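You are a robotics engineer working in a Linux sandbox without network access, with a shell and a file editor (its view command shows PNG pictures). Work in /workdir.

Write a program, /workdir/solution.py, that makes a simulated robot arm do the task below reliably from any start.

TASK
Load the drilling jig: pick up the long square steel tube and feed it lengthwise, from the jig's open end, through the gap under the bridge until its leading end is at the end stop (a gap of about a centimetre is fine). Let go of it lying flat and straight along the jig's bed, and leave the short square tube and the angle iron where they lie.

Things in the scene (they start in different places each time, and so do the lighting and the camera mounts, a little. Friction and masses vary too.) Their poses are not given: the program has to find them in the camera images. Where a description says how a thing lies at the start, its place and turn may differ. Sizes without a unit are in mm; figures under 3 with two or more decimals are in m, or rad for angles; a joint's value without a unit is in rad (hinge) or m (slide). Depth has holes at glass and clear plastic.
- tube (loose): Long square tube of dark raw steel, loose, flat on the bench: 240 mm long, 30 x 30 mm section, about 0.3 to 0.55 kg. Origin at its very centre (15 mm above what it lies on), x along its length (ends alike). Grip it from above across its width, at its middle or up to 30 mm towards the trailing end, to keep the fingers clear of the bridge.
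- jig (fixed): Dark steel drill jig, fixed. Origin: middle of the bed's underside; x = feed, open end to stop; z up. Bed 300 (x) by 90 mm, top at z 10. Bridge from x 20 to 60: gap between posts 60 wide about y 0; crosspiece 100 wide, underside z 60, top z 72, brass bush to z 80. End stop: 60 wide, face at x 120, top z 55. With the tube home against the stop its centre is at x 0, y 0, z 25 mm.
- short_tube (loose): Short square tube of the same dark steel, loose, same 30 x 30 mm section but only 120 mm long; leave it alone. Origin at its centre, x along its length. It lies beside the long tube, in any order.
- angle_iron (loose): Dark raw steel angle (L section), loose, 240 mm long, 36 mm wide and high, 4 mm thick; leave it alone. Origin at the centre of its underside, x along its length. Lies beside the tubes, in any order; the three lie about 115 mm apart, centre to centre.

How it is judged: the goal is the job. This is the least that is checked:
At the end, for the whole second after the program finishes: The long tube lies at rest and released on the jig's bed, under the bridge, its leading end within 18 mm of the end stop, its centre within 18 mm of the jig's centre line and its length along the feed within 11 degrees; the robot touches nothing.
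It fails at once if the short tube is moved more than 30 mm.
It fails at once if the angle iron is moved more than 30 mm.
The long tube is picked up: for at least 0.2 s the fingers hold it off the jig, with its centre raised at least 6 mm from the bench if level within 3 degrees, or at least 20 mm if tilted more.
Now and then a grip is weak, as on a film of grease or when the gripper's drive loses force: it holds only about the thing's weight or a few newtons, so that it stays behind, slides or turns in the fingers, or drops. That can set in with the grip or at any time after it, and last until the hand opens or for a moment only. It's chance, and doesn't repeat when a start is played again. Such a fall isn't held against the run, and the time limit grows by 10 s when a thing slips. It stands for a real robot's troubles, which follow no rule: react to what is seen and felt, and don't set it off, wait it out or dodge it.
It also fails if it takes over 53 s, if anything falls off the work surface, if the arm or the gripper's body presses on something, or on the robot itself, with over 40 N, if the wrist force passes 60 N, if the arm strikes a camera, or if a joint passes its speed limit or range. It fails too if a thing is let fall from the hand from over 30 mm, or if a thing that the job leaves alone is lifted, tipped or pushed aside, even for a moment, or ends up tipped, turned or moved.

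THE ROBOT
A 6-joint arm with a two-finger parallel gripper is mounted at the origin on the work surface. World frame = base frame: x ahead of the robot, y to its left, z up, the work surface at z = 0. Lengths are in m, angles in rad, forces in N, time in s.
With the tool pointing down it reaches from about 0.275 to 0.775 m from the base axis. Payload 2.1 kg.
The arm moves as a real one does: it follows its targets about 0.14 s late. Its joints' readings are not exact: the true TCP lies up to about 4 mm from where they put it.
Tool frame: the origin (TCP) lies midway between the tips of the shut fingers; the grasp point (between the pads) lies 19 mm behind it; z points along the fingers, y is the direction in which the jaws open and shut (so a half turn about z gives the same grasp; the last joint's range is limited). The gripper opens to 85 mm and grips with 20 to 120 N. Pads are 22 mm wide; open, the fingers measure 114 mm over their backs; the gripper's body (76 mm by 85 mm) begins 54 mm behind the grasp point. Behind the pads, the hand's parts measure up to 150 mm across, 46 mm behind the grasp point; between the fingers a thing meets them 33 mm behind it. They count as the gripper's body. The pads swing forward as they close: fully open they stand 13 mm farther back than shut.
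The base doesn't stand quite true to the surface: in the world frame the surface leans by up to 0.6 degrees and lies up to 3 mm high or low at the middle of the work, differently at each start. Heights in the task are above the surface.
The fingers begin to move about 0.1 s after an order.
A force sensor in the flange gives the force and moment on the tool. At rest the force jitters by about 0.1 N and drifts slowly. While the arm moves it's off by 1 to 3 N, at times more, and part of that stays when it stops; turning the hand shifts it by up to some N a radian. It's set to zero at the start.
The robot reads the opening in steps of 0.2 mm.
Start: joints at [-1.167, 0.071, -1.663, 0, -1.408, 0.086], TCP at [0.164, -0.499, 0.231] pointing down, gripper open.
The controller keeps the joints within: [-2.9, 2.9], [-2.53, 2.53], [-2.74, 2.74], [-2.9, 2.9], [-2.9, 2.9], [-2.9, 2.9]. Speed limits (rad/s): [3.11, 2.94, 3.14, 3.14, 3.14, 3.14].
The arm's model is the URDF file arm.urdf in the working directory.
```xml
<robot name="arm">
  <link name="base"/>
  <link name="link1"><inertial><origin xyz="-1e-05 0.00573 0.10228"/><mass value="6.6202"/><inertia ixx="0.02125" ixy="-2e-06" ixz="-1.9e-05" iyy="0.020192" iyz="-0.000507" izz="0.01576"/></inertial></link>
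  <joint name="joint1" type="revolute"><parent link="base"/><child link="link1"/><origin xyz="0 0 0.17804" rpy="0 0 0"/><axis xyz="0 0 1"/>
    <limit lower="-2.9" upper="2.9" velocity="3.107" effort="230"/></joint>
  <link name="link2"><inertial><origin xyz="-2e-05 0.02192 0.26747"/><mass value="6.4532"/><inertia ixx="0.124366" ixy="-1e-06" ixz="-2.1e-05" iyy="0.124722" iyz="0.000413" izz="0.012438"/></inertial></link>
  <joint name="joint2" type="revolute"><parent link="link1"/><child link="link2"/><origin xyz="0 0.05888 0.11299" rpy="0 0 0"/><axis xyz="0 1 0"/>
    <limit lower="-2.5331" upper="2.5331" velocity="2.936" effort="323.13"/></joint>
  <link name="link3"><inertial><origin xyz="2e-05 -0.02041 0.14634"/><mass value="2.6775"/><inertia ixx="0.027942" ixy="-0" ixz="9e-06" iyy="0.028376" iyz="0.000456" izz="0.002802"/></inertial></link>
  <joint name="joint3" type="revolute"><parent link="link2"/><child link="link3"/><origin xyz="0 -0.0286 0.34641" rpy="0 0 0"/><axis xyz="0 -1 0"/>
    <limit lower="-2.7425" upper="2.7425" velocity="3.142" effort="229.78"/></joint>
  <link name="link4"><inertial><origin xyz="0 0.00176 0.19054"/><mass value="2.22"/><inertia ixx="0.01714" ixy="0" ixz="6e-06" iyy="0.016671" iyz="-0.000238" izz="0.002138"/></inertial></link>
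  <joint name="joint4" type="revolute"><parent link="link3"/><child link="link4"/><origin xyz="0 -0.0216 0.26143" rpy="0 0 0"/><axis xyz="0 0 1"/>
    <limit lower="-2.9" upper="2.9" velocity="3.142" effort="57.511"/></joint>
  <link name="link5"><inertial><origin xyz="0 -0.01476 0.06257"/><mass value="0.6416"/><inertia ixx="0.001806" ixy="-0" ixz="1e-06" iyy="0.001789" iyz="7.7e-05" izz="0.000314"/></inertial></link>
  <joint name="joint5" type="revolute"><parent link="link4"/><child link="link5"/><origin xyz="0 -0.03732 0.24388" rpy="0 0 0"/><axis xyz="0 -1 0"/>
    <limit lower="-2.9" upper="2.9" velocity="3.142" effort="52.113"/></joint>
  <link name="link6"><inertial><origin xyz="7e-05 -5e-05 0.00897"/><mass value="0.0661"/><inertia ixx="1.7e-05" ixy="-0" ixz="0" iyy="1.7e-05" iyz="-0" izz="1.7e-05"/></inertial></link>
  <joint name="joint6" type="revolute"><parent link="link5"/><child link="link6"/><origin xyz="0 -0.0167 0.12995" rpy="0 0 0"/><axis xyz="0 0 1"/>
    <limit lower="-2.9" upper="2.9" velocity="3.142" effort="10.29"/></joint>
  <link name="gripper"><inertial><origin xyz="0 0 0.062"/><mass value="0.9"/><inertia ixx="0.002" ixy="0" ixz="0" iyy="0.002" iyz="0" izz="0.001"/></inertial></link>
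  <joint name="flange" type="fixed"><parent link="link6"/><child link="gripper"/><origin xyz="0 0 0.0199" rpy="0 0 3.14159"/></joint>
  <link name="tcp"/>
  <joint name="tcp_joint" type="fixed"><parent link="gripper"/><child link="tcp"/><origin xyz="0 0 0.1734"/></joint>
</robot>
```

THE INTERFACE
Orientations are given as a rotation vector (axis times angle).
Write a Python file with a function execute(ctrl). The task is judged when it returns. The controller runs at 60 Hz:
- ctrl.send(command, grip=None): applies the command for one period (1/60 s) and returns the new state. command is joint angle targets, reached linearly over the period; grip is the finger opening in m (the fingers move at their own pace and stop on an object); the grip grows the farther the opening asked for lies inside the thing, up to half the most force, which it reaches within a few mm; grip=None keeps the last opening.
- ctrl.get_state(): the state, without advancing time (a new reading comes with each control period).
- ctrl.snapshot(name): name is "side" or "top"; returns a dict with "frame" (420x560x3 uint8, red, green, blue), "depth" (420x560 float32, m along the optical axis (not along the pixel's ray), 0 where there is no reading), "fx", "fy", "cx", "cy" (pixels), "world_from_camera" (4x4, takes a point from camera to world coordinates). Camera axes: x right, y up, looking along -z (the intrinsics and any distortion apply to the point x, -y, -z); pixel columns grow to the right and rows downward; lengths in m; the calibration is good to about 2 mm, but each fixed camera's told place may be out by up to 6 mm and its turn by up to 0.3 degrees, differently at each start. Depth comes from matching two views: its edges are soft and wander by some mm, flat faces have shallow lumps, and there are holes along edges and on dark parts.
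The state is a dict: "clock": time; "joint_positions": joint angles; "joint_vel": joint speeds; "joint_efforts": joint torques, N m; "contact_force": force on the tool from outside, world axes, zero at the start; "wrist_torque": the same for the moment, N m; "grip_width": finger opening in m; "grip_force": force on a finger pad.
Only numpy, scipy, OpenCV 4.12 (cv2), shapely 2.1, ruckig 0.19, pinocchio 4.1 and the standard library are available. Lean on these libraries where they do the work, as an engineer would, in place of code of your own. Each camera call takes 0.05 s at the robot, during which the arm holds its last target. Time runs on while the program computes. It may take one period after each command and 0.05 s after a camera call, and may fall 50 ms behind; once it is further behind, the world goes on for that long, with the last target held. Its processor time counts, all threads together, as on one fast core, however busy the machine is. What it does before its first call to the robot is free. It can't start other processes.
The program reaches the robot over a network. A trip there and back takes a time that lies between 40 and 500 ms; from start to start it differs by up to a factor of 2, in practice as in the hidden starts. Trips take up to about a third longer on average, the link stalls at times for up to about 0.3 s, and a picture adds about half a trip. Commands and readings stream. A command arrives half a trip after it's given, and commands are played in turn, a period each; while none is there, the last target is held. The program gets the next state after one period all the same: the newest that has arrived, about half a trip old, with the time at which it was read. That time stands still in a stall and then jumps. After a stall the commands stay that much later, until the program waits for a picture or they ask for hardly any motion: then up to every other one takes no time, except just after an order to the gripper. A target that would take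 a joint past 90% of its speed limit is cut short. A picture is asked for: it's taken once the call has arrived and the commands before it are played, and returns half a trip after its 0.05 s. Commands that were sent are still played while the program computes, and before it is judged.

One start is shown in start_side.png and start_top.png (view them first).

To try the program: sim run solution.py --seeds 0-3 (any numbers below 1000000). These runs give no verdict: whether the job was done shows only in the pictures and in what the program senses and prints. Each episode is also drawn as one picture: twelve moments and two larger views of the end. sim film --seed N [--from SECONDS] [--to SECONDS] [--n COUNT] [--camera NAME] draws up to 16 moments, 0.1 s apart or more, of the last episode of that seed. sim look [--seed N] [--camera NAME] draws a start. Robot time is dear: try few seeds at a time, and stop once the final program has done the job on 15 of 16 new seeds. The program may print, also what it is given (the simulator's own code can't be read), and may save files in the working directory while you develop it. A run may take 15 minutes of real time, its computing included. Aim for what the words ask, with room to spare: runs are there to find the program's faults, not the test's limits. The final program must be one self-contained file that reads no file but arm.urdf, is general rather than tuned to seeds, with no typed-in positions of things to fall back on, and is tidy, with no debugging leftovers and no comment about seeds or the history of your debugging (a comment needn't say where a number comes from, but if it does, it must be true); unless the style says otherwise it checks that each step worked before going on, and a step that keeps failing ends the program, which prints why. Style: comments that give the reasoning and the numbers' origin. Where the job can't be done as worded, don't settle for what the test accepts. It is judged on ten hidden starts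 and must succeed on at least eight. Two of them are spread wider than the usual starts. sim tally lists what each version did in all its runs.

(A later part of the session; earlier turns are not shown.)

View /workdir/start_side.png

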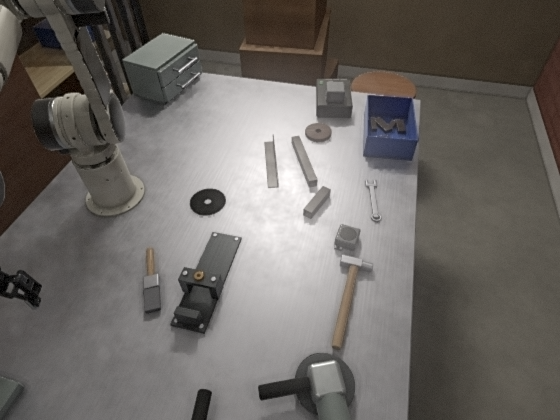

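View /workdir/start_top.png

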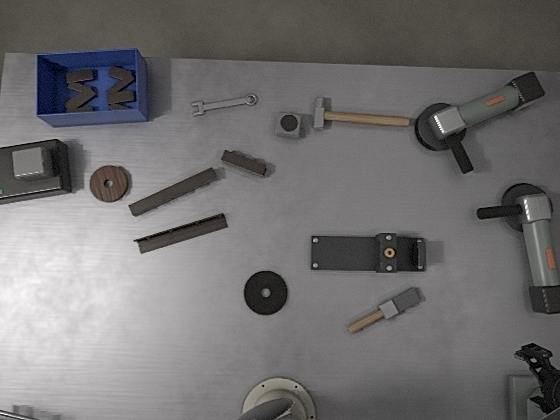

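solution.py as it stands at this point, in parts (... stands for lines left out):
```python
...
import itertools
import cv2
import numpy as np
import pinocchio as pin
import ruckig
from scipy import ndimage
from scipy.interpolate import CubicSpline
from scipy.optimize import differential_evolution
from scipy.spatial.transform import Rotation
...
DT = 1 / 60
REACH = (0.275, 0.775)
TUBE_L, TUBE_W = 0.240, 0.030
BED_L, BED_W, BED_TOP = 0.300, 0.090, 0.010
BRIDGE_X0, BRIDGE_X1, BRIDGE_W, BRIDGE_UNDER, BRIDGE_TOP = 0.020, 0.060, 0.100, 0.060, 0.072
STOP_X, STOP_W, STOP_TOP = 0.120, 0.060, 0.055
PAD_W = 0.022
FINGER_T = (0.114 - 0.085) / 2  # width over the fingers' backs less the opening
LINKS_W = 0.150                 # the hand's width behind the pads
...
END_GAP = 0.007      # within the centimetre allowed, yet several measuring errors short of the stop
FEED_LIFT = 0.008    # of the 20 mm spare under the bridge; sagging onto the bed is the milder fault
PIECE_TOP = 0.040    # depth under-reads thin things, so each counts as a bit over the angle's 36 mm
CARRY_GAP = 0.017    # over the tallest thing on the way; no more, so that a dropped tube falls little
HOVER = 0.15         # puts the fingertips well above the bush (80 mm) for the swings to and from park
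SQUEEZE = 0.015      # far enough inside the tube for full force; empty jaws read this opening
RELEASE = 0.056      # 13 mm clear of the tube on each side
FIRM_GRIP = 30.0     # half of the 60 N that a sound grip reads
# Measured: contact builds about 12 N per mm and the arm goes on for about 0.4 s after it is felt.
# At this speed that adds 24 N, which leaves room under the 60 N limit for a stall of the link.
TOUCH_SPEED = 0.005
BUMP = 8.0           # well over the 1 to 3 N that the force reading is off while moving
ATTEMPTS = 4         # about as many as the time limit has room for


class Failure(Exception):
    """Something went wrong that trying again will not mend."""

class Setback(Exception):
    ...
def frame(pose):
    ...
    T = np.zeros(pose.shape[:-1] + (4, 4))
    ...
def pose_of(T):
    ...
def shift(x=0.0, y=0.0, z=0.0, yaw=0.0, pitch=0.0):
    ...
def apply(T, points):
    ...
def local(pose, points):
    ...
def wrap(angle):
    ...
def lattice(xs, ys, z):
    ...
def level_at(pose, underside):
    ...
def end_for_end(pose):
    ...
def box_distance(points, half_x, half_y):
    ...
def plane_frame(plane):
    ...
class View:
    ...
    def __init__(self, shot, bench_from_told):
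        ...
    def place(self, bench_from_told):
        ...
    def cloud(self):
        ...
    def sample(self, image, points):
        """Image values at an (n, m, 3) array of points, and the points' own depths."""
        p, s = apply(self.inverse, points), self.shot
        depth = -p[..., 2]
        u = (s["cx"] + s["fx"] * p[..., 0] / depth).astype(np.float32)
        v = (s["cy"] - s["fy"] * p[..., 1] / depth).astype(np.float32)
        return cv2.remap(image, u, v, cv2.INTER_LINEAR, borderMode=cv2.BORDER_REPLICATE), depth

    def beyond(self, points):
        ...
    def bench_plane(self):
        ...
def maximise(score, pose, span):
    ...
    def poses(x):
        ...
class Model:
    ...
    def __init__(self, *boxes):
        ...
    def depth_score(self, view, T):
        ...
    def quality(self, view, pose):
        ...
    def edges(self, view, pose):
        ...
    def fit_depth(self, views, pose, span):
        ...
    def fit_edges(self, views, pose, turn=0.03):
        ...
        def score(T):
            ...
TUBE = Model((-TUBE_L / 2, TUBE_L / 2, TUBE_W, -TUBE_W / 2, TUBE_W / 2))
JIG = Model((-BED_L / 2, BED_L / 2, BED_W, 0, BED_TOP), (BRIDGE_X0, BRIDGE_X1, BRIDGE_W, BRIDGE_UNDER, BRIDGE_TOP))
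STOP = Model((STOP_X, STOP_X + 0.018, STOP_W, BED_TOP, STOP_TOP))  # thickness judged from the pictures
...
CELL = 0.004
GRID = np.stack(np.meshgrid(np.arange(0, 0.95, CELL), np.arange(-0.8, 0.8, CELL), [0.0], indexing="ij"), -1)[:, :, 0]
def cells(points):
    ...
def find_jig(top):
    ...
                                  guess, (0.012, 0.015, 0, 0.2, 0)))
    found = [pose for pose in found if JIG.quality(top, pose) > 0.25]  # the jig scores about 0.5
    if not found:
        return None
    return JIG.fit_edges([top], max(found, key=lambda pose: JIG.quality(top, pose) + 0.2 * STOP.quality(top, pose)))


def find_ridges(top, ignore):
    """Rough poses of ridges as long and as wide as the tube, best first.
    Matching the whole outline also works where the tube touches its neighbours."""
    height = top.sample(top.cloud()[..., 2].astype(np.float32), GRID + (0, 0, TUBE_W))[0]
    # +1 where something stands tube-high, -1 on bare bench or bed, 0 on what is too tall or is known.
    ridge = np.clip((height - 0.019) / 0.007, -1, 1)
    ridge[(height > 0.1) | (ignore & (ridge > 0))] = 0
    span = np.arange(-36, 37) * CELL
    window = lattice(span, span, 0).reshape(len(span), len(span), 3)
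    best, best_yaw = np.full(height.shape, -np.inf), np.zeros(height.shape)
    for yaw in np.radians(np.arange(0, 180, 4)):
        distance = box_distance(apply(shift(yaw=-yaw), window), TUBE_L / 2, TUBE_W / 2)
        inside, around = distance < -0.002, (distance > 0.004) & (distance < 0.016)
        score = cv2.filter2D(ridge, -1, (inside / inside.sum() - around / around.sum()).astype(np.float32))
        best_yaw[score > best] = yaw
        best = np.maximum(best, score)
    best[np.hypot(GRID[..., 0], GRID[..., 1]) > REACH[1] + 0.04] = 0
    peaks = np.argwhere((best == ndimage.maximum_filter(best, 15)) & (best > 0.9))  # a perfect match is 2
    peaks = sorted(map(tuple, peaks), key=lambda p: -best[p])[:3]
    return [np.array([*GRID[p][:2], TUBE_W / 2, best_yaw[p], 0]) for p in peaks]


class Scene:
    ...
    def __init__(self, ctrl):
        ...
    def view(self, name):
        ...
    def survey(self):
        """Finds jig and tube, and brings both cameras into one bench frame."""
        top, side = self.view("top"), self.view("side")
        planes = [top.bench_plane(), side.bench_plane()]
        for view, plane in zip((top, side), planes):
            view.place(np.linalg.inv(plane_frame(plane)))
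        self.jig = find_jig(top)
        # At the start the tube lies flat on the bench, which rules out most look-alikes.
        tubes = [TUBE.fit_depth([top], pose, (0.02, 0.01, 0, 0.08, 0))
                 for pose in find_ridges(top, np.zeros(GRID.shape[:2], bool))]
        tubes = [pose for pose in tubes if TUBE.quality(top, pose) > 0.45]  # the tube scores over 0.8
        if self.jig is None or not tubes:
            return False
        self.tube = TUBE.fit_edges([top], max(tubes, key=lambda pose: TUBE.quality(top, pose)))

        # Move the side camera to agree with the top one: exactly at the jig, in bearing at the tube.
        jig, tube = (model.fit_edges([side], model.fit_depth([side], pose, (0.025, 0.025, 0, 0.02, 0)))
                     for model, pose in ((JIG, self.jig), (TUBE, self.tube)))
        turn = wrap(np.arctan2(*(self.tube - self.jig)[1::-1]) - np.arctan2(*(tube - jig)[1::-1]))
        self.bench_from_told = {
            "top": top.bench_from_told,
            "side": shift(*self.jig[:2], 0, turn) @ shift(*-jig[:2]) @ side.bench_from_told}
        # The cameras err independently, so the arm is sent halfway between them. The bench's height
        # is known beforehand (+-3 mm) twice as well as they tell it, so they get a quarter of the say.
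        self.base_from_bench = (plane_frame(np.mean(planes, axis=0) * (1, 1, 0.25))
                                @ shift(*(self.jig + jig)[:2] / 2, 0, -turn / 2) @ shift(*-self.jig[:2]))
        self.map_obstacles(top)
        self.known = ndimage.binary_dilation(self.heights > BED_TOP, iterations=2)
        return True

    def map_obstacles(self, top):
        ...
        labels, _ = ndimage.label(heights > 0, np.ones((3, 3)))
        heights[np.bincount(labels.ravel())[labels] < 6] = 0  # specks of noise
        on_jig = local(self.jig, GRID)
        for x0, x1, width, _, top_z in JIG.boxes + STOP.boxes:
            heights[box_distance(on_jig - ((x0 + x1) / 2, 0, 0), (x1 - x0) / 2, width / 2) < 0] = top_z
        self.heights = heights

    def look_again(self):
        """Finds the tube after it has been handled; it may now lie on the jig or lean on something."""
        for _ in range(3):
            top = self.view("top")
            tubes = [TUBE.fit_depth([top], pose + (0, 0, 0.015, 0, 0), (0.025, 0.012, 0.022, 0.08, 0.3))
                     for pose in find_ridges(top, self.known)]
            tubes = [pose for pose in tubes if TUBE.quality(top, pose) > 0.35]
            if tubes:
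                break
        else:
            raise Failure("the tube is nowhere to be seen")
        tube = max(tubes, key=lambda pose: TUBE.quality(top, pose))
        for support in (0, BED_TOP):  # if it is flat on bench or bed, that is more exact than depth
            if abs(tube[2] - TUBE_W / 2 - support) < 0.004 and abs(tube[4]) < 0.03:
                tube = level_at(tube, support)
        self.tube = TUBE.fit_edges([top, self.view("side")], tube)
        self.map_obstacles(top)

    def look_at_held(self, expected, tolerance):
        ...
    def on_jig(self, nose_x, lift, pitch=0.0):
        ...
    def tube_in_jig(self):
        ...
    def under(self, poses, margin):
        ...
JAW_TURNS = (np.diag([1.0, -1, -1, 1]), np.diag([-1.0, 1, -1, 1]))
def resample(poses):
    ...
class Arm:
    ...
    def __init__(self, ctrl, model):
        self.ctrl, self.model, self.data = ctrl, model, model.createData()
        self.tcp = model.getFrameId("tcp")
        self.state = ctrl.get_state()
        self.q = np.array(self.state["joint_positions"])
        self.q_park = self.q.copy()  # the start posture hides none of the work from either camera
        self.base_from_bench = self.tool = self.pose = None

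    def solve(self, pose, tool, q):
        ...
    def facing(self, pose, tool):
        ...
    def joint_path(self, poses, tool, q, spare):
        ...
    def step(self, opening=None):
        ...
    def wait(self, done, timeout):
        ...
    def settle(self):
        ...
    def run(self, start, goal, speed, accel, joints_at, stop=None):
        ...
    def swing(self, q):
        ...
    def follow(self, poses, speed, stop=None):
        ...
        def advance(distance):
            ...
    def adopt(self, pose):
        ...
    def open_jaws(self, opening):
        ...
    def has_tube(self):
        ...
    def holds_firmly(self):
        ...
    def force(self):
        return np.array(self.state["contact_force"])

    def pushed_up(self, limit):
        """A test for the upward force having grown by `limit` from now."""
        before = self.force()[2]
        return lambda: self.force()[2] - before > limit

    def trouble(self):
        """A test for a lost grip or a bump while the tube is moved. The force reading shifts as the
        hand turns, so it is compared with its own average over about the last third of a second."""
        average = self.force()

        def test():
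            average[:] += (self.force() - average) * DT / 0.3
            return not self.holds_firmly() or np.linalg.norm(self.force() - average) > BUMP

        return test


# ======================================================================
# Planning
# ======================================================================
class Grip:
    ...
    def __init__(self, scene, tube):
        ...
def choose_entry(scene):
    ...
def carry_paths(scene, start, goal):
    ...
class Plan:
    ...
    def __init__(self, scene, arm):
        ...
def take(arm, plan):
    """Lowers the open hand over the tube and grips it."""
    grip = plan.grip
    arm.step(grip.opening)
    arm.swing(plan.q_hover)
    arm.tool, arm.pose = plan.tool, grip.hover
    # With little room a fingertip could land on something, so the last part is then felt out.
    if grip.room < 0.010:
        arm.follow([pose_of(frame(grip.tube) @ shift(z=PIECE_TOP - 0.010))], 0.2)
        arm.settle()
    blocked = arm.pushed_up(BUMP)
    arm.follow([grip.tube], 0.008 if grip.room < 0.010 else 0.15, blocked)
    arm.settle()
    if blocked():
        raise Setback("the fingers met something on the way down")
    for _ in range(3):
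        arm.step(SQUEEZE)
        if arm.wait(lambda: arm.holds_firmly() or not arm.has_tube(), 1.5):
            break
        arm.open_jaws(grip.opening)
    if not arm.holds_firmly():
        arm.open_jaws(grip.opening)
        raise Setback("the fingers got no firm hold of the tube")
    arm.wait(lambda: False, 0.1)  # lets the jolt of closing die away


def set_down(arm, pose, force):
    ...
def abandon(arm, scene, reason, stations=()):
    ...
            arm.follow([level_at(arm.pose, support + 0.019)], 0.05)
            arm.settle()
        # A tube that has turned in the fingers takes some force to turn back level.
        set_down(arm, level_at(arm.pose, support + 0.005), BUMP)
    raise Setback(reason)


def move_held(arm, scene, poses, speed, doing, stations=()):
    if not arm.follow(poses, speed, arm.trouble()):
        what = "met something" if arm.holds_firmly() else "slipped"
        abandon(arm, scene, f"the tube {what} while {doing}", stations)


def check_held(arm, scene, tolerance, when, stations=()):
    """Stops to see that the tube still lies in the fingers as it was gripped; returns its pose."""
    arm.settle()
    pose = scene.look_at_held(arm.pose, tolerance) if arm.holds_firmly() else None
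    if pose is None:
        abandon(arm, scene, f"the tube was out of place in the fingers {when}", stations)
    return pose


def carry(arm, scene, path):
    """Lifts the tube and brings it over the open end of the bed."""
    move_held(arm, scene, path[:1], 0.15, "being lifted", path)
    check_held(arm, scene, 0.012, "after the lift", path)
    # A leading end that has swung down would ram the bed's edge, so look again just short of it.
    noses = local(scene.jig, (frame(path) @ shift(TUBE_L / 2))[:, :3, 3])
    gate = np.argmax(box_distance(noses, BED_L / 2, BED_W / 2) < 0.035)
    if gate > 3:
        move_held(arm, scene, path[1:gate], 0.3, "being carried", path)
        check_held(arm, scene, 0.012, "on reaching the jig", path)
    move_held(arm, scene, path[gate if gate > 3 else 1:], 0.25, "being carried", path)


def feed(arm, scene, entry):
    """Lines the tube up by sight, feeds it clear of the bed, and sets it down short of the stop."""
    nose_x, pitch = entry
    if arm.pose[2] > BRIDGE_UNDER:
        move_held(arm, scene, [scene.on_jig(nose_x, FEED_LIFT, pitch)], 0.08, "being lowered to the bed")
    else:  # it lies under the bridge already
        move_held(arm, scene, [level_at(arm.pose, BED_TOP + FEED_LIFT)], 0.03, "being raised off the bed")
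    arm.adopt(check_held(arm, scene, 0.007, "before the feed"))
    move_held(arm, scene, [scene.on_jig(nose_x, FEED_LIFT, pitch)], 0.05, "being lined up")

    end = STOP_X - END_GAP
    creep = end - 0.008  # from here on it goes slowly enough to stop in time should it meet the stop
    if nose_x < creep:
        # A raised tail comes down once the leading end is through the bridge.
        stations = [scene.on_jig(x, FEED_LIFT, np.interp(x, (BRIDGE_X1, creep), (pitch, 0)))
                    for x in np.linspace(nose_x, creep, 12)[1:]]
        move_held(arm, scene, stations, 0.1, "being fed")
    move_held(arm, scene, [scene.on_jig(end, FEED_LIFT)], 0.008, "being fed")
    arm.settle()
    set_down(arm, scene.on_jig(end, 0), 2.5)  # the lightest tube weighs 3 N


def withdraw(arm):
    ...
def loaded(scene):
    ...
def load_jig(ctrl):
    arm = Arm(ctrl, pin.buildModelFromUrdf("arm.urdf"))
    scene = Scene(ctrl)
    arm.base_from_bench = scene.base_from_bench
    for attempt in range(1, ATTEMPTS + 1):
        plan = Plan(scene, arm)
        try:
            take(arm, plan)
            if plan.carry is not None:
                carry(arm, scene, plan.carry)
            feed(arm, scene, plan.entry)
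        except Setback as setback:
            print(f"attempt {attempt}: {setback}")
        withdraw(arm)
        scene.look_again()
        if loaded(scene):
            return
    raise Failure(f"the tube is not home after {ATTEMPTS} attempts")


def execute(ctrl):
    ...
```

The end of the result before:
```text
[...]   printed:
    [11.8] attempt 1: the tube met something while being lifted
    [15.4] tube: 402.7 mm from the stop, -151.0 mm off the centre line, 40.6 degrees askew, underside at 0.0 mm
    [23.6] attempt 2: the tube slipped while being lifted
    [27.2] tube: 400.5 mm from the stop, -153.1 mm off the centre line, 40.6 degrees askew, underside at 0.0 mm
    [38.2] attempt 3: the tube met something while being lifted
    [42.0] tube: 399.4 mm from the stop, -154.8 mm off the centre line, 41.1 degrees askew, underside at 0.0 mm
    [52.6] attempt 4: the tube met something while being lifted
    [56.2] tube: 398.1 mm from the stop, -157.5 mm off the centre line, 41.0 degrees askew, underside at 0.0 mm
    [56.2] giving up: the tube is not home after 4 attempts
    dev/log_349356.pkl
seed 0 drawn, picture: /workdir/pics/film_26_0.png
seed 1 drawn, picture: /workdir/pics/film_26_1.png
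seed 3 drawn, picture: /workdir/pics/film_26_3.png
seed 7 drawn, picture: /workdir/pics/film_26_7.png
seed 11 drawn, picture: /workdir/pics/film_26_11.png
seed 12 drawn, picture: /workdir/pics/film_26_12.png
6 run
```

```bash
cd /workdir; python3 dev/plot.py dev/log_349356.pkl; cp dev/p.png dev/p2.png; python3 dev/plot.py dev/log_355255.pkl;cp dev/p.png dev/p3.png; python3 dev/plot.py dev/log_328840.pkl
cat > dev/re.py.txt <<'E'
import sys,pickle; sys.path.insert(0,'.')
from solution import *
S,shots,marks=pickle.load(open(sys.argv[1],'rb'))
class C:
    def __init__(s): s.i=0
    def snapshot(s,n):
        while shots[s.i][0]!=n: s.i+=1
        s.i+=1; return shots[s.i-1][2]
c=C();s=Scene(c);print(s.tube,s.jig)
top=s.view('top')
for r in find_ridges(top,s.known):
    p=TUBE.fit_depth([top], r + (0, 0, 0.015, 0, 0), (0.025, 0.012, 0.022, 0.08, 0.3));print(r.round(3),p.round(3),TUBE.quality(top,p))
E
python3 dev/re.py.txt dev/log_328840.pkl
```

View /workdir/dev/s.png

View /workdir/dev/p2.png

View /workdir/dev/p3.png

```text
[0.55825292 0.16706378 0.015      0.88583606 0.        ] [ 0.57130615 -0.0685898   0.         -1.72818739  0.        ]
[0.556 0.168 0.015 0.908 0.   ] [ 0.557  0.168  0.015  0.904 -0.004] 0.8490364606330936
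[0.    0.796 0.015 1.536 0.   ] [-0.007  0.821  0.029  1.602 -0.015] 0.8742053264191856
[ 0.288 -0.76   0.015  1.536  0.   ] [ 0.293 -0.769  0.049  1.597 -0.014] 0.6806347284557914
```

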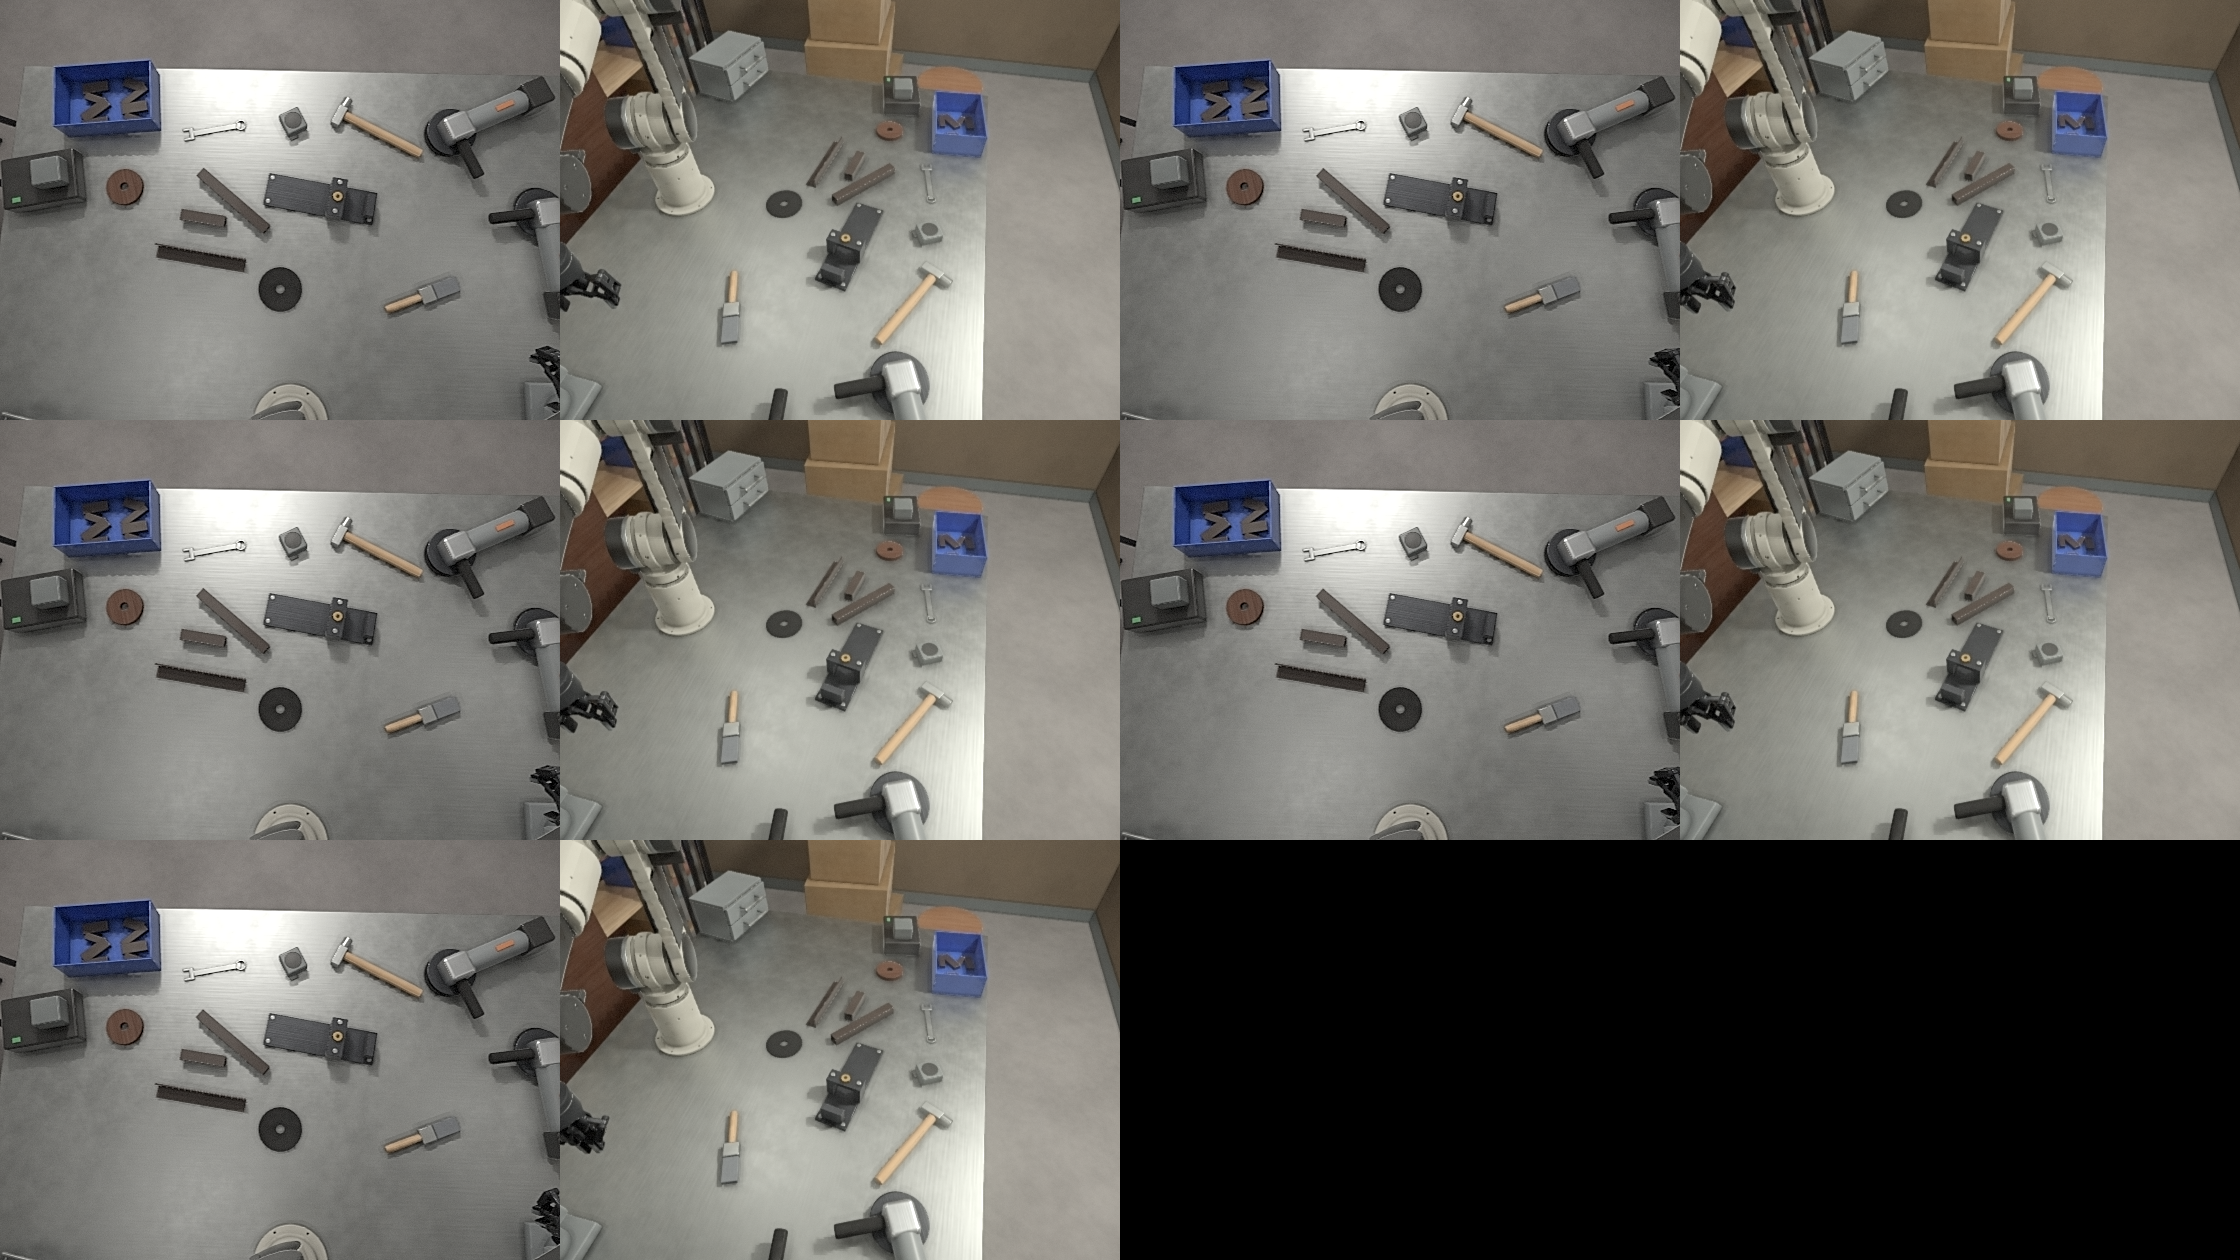

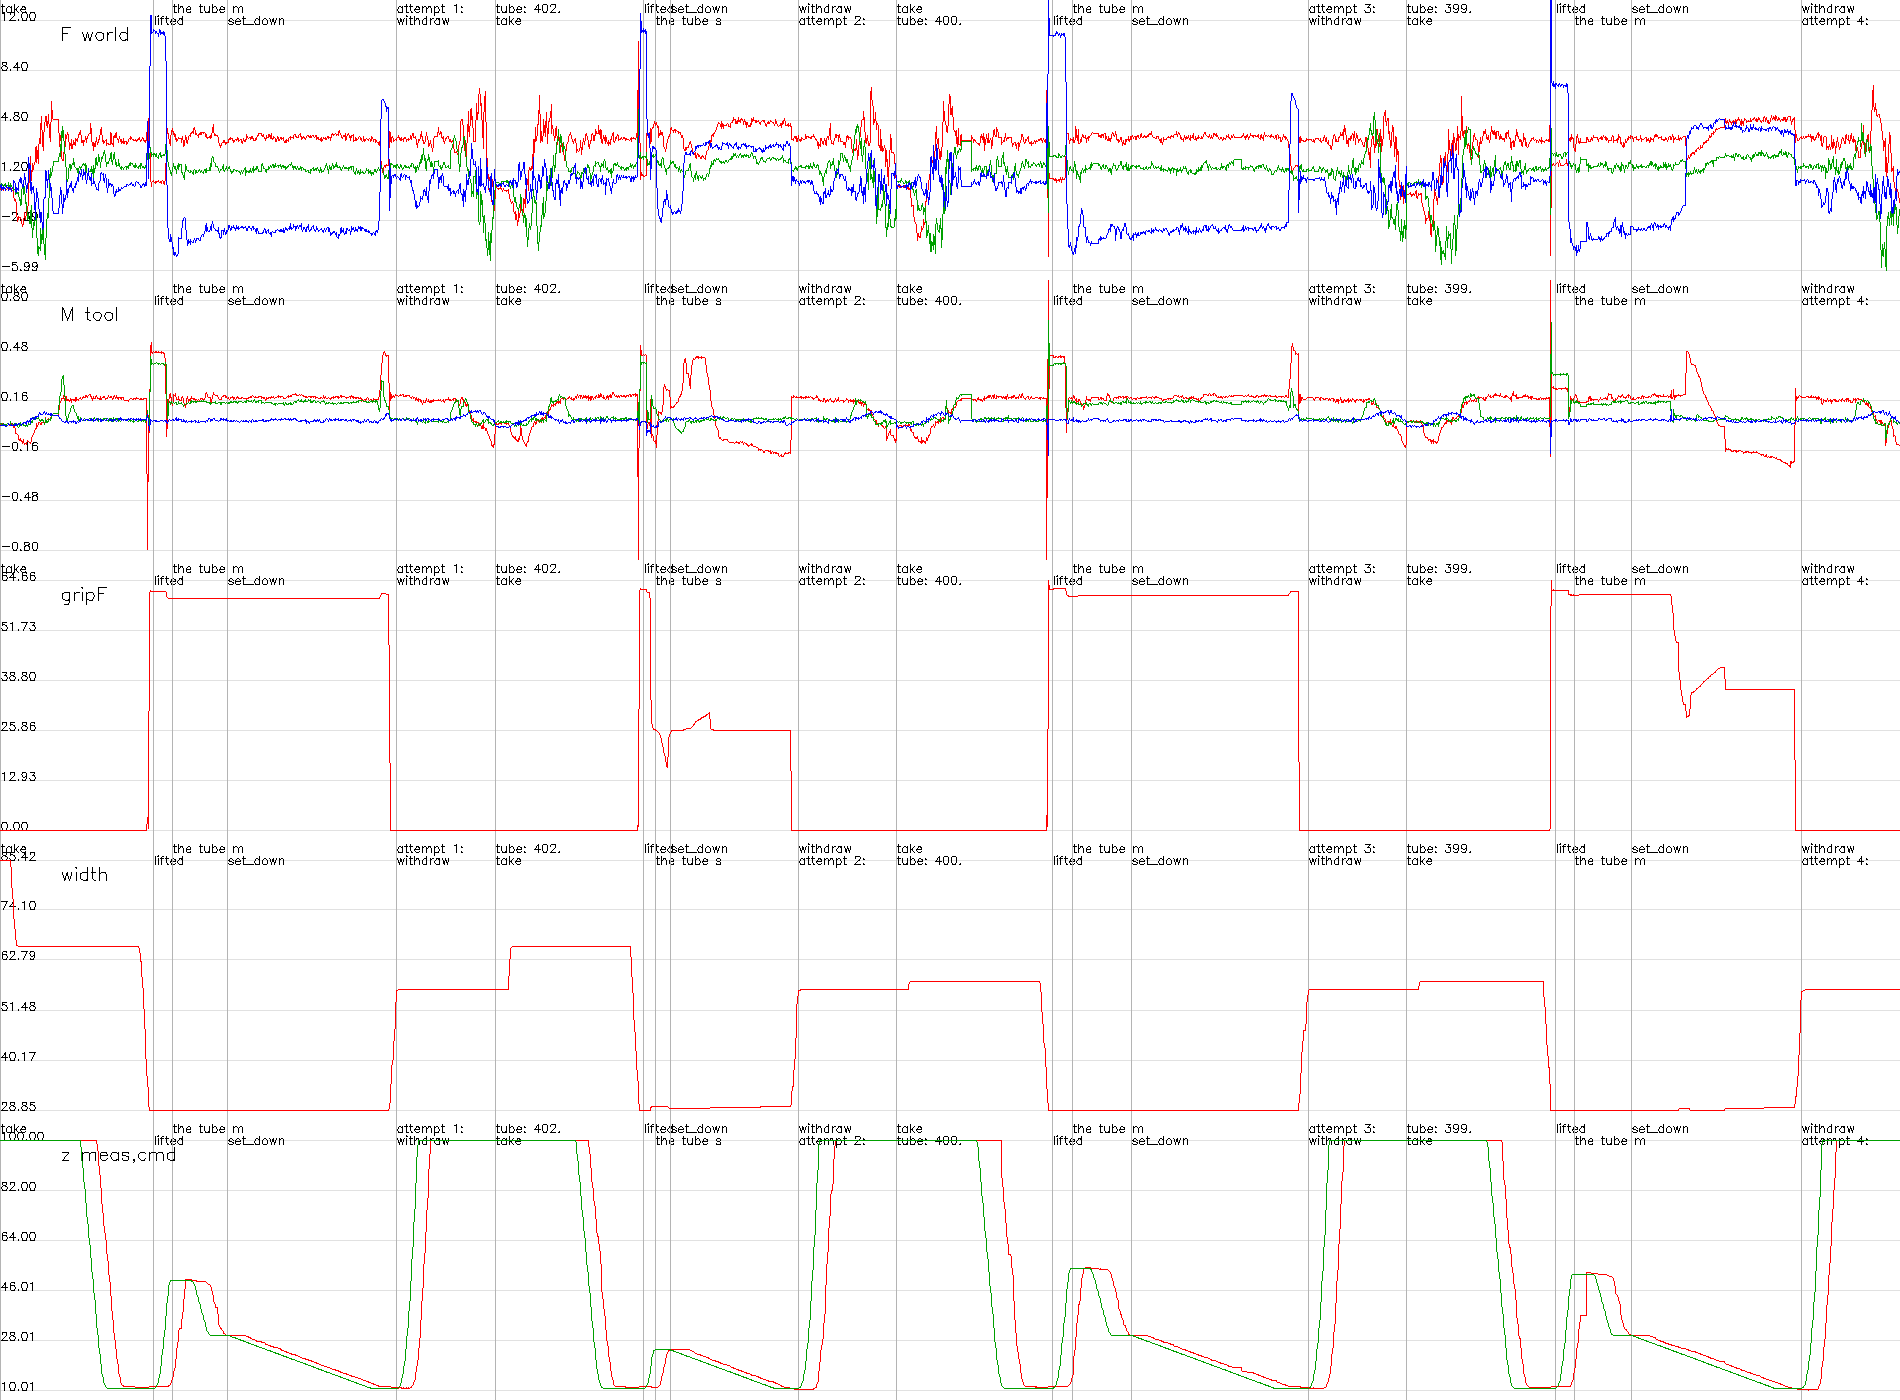

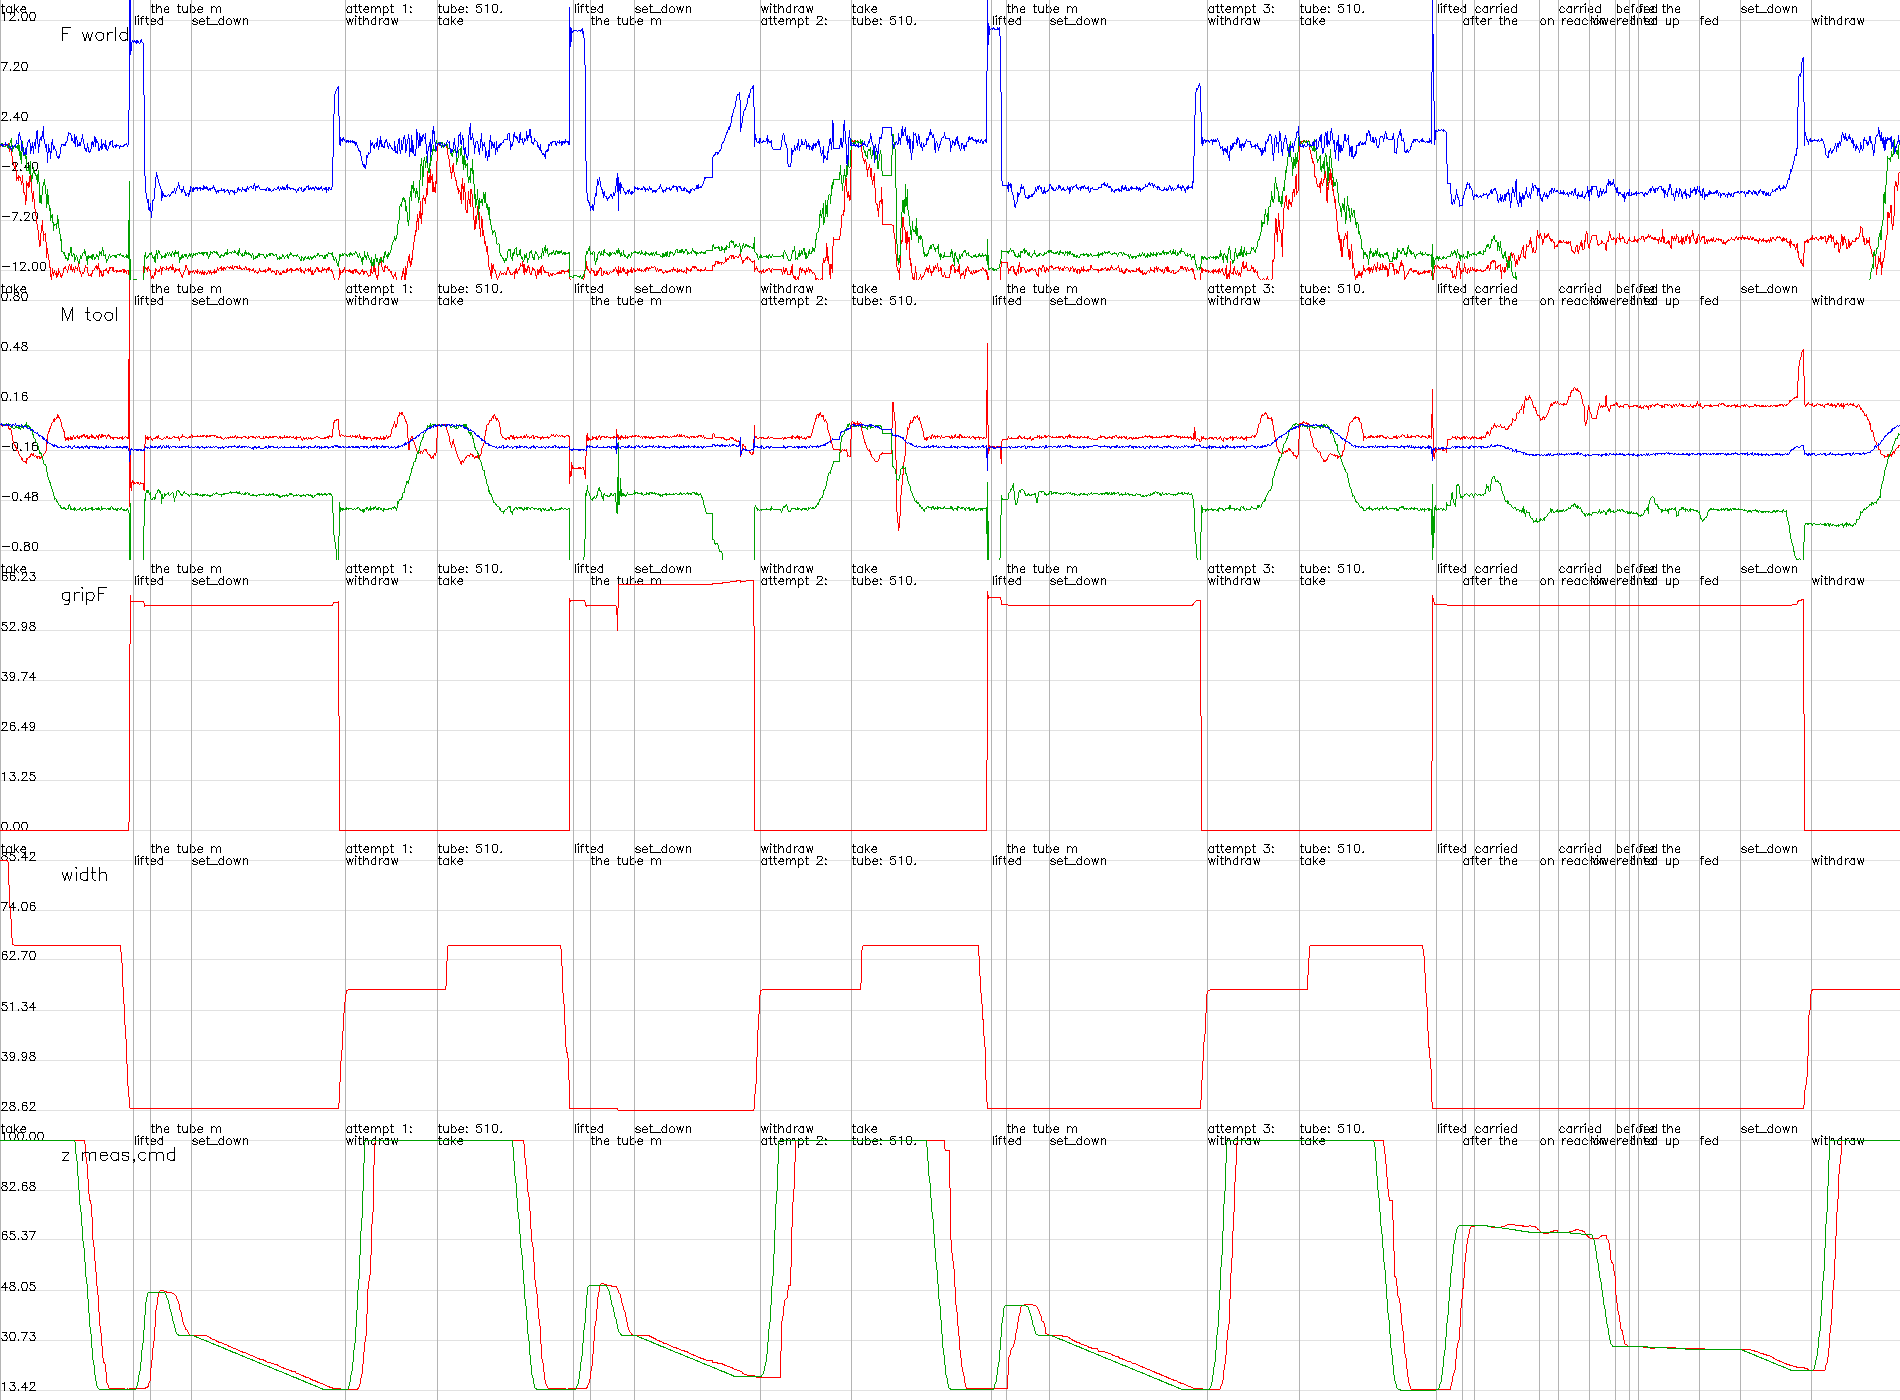

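```bash
cd /workdir; python3 - <<'E'
s=open('solution.py').read()
def R(a,b):
    global s
    assert s.count(a)==1,(s.count(a),a); s=s.replace(a,b)
R('''        """Image values at an (n, m, 3) array of points, and the points' own depths."""''','''        """Image values at an (n, m, 3) array of points, and the points' own depths.
        Outside the picture the value is 0, which as a depth counts as hidden."""''')
R("cv2.remap(image, u, v, cv2.INTER_LINEAR, borderMode=cv2.BORDER_REPLICATE)","cv2.remap(image, u, v, cv2.INTER_LINEAR)")
R('''def find_ridges(top, ignore):
    """Rough poses of ridges as long and as wide as the tube, best first.
    Matching the whole outline also works where the tube touches its neighbours."""''','''def find_ridges(top, centre, radius, ignore=False):
    """Rough poses of ridges as long and as wide as the tube within `radius` of `centre`, best first.
    Matching the whole outline also works where the tube touches its neighbours."""''')
R("best[np.hypot(GRID[..., 0], GRID[..., 1]) > REACH[1] + 0.04] = 0","best[np.linalg.norm(GRID[..., :2] - centre, axis=-1) > radius] = 0")
R("find_ridges(top, np.zeros(GRID.shape[:2], bool))]","find_ridges(top, (0, 0), REACH[1] + 0.04)]")
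R('''    def look_again(self):
        """Finds the tube after it has been handled; it may now lie on the jig or lean on something."""''','''    def look_again(self, last_pose):
        """Finds the tube after it has been handled; it may now lie on the jig or lean on something.
        The hand goes on for up to 15 cm after a drop, so the tube is sought within twice that."""''')
R("find_ridges(top, self.known)]","find_ridges(top, last_pose[:2], 0.3, self.known)]")
R("scene.look_again()","scene.look_again(arm.pose)")
R("BUMP = 8.0           #","BUMP = 10.0          #")
R('''FIRM_GRIP = 30.0     # half of the 60 N that a sound grip reads
''','''# Measured: a sound grip reads 60 N, steady to 1 N in the air and up to 3 N more while the tube
# presses on the bench. When the tube slips, the reading jumps by 5 N or more, either way.
FIRM_GRIP, GRIP_JUMP = 45.0, 4.0
''')
R('''    def trouble(self):
        """A test for a lost grip or a bump while the tube is moved. The force reading shifts as the
        hand turns, so it is compared with its own average over about the last third of a second."""
        average = self.force()

        def test():
            average[:] += (self.force() - average) * DT / 0.3
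            return not self.holds_firmly() or np.linalg.norm(self.force() - average) > BUMP

        return test
''','''    def slipping(self):
        return not self.holds_firmly() or abs(self.state["grip_force"] - self.sound_grip) > GRIP_JUMP

    def bumped(self):
        """A test for a sudden force. The reading shifts as the hand turns, so it is compared
        with its own average over about the last third of a second."""
        average = self.force()

        def test():
            average[:] += (self.force() - average) * DT / 0.3
            return np.linalg.norm(self.force() - average) > BUMP

        return test
''')
R("self.base_from_bench = self.tool = self.pose = None","self.base_from_bench = self.tool = self.pose = self.sound_grip = None")
R('''    arm.wait(lambda: False, 0.1)  # lets the jolt of closing die away
''','''    arm.wait(lambda: False, 0.15)  # lets the jolt of closing die away
    arm.sound_grip = arm.state["grip_force"]
''')
R('''def move_held(arm, scene, poses, speed, doing, stations=()):
    if not arm.follow(poses, speed, arm.trouble()):
        what = "met something" if arm.holds_firmly() else "slipped"
        abandon(arm, scene, f"the tube {what} while {doing}", stations)
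''','''def move_held(arm, scene, poses, speed, doing, stations=()):
    bumped = arm.bumped()
    if not arm.follow(poses, speed, lambda: bumped() or arm.slipping()):
        what = "slipped" if arm.slipping() else "met something"
        abandon(arm, scene, f"the tube {what} while {doing}", stations)


def lift(arm, scene, pose, speed):
    """The closing pads press the tube down with about 10 N. Losing that is no bump, so here
    only the grip is watched."""
    if not arm.follow([pose], speed, arm.slipping):
        abandon(arm, scene, "the tube slipped while being lifted")
    arm.settle()
    arm.sound_grip = min(arm.sound_grip, arm.state["grip_force"] + 1)
''')
R('''    arm.settle()
    arm.sound_grip = min(arm.sound_grip, arm.state["grip_force"] + 1)
''','')
R('''    move_held(arm, scene, path[:1], 0.15, "being lifted", path)
''','''    lift(arm, scene, path[0], 0.15)
''')
R('''move_held(arm, scene, [level_at(arm.pose, BED_TOP + FEED_LIFT)], 0.03, "being raised off the bed")''','lift(arm, scene, level_at(arm.pose, BED_TOP + FEED_LIFT), 0.03)')
R("if arm.holds_firmly() else None","if not arm.slipping() else None")
open('solution.py','w').write(s)
E
python3 - <<'E'
import pickle,glob,numpy as np
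for f in glob.glob('/workdir/dev/log_*'):
    S,sh,marks=pickle.load(open(f,'rb'));g=np.array([s[2]['grip_force'] for s in S]);on=np.flatnonzero((g[1:]>45)&(g[:-1]<=45))
    for i in on: print(f[-10:],g[i+1:i+8].round(0),g[i+10].round(1),g[i+12:i+90].min().round(1),g[i+12:i+90].max().round(1))
E
```

```text
347414.pkl [60. 62. 61. 61. 61. 61. 61.] 61.1 59.4 61.1
347414.pkl [60. 62. 61. 61. 61. 61. 61.] 61.0 59.2 61.0
347414.pkl [62. 61. 61. 61. 61. 61. 61.] 61.1 59.4 61.1
347414.pkl [60. 61. 61. 61. 61. 61. 61.] 61.0 59.4 61.0
328840.pkl [63. 61. 61. 61. 61. 61. 61.] 61.2 59.4 61.2
328840.pkl [61. 61. 61. 61. 61. 61. 61.] 60.8 59.4 60.8
328840.pkl [60. 62. 61. 61. 61. 61. 61.] 60.4 0.0 60.4
349356.pkl [61. 62. 62. 62. 62. 62. 62.] 61.7 59.8 61.7
349356.pkl [61. 62. 62. 62. 62. 62. 62.] 62.3 16.2 62.2
349356.pkl [51. 64. 62. 62. 62. 62. 62.] 62.3 60.5 62.3
349356.pkl [51. 65. 62. 62. 62. 62. 62.] 62.1 60.8 62.1
383119.pkl [61. 60. 60. 60. 60. 60. 60.] 60.0 59.0 60.0
346873.pkl [62. 62. 62. 62. 62. 62. 62.] 62.2 60.6 62.2
355255.pkl [62. 60. 61. 61. 61. 61. 61.] 60.6 59.2 60.6
355255.pkl [61. 61. 61. 61. 61. 61. 61.] 60.8 52.9 65.0
355255.pkl [63. 61. 62. 62. 62. 62. 62.] 61.6 59.6 61.6
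355255.pkl [62. 61. 60. 60. 60. 60. 60.] 59.7 59.4 59.7
350150.pkl [62. 64. 63. 63. 63. 63. 63.] 62.9 61.3 62.9
350150.pkl [62. 62. 62. 63. 62. 62. 62.] 62.0 60.5 62.0
350150.pkl [62. 63. 63. 63. 63. 63. 63.] 62.8 61.5 62.8
350150.pkl [50. 63. 63. 63. 63. 63. 63.] 62.9 61.4 62.9
339850.pkl [63. 62. 62. 62. 62. 62. 62.] 62.3 60.8 62.3
339850.pkl [62. 63. 63. 63. 63. 63. 63.] 62.6 60.9 62.6
339850.pkl [63. 62. 63. 63. 63. 63. 63.] 62.5 60.8 62.5
339850.pkl [63. 62. 62. 62. 62. 62. 62.] 62.3 60.7 62.3
```

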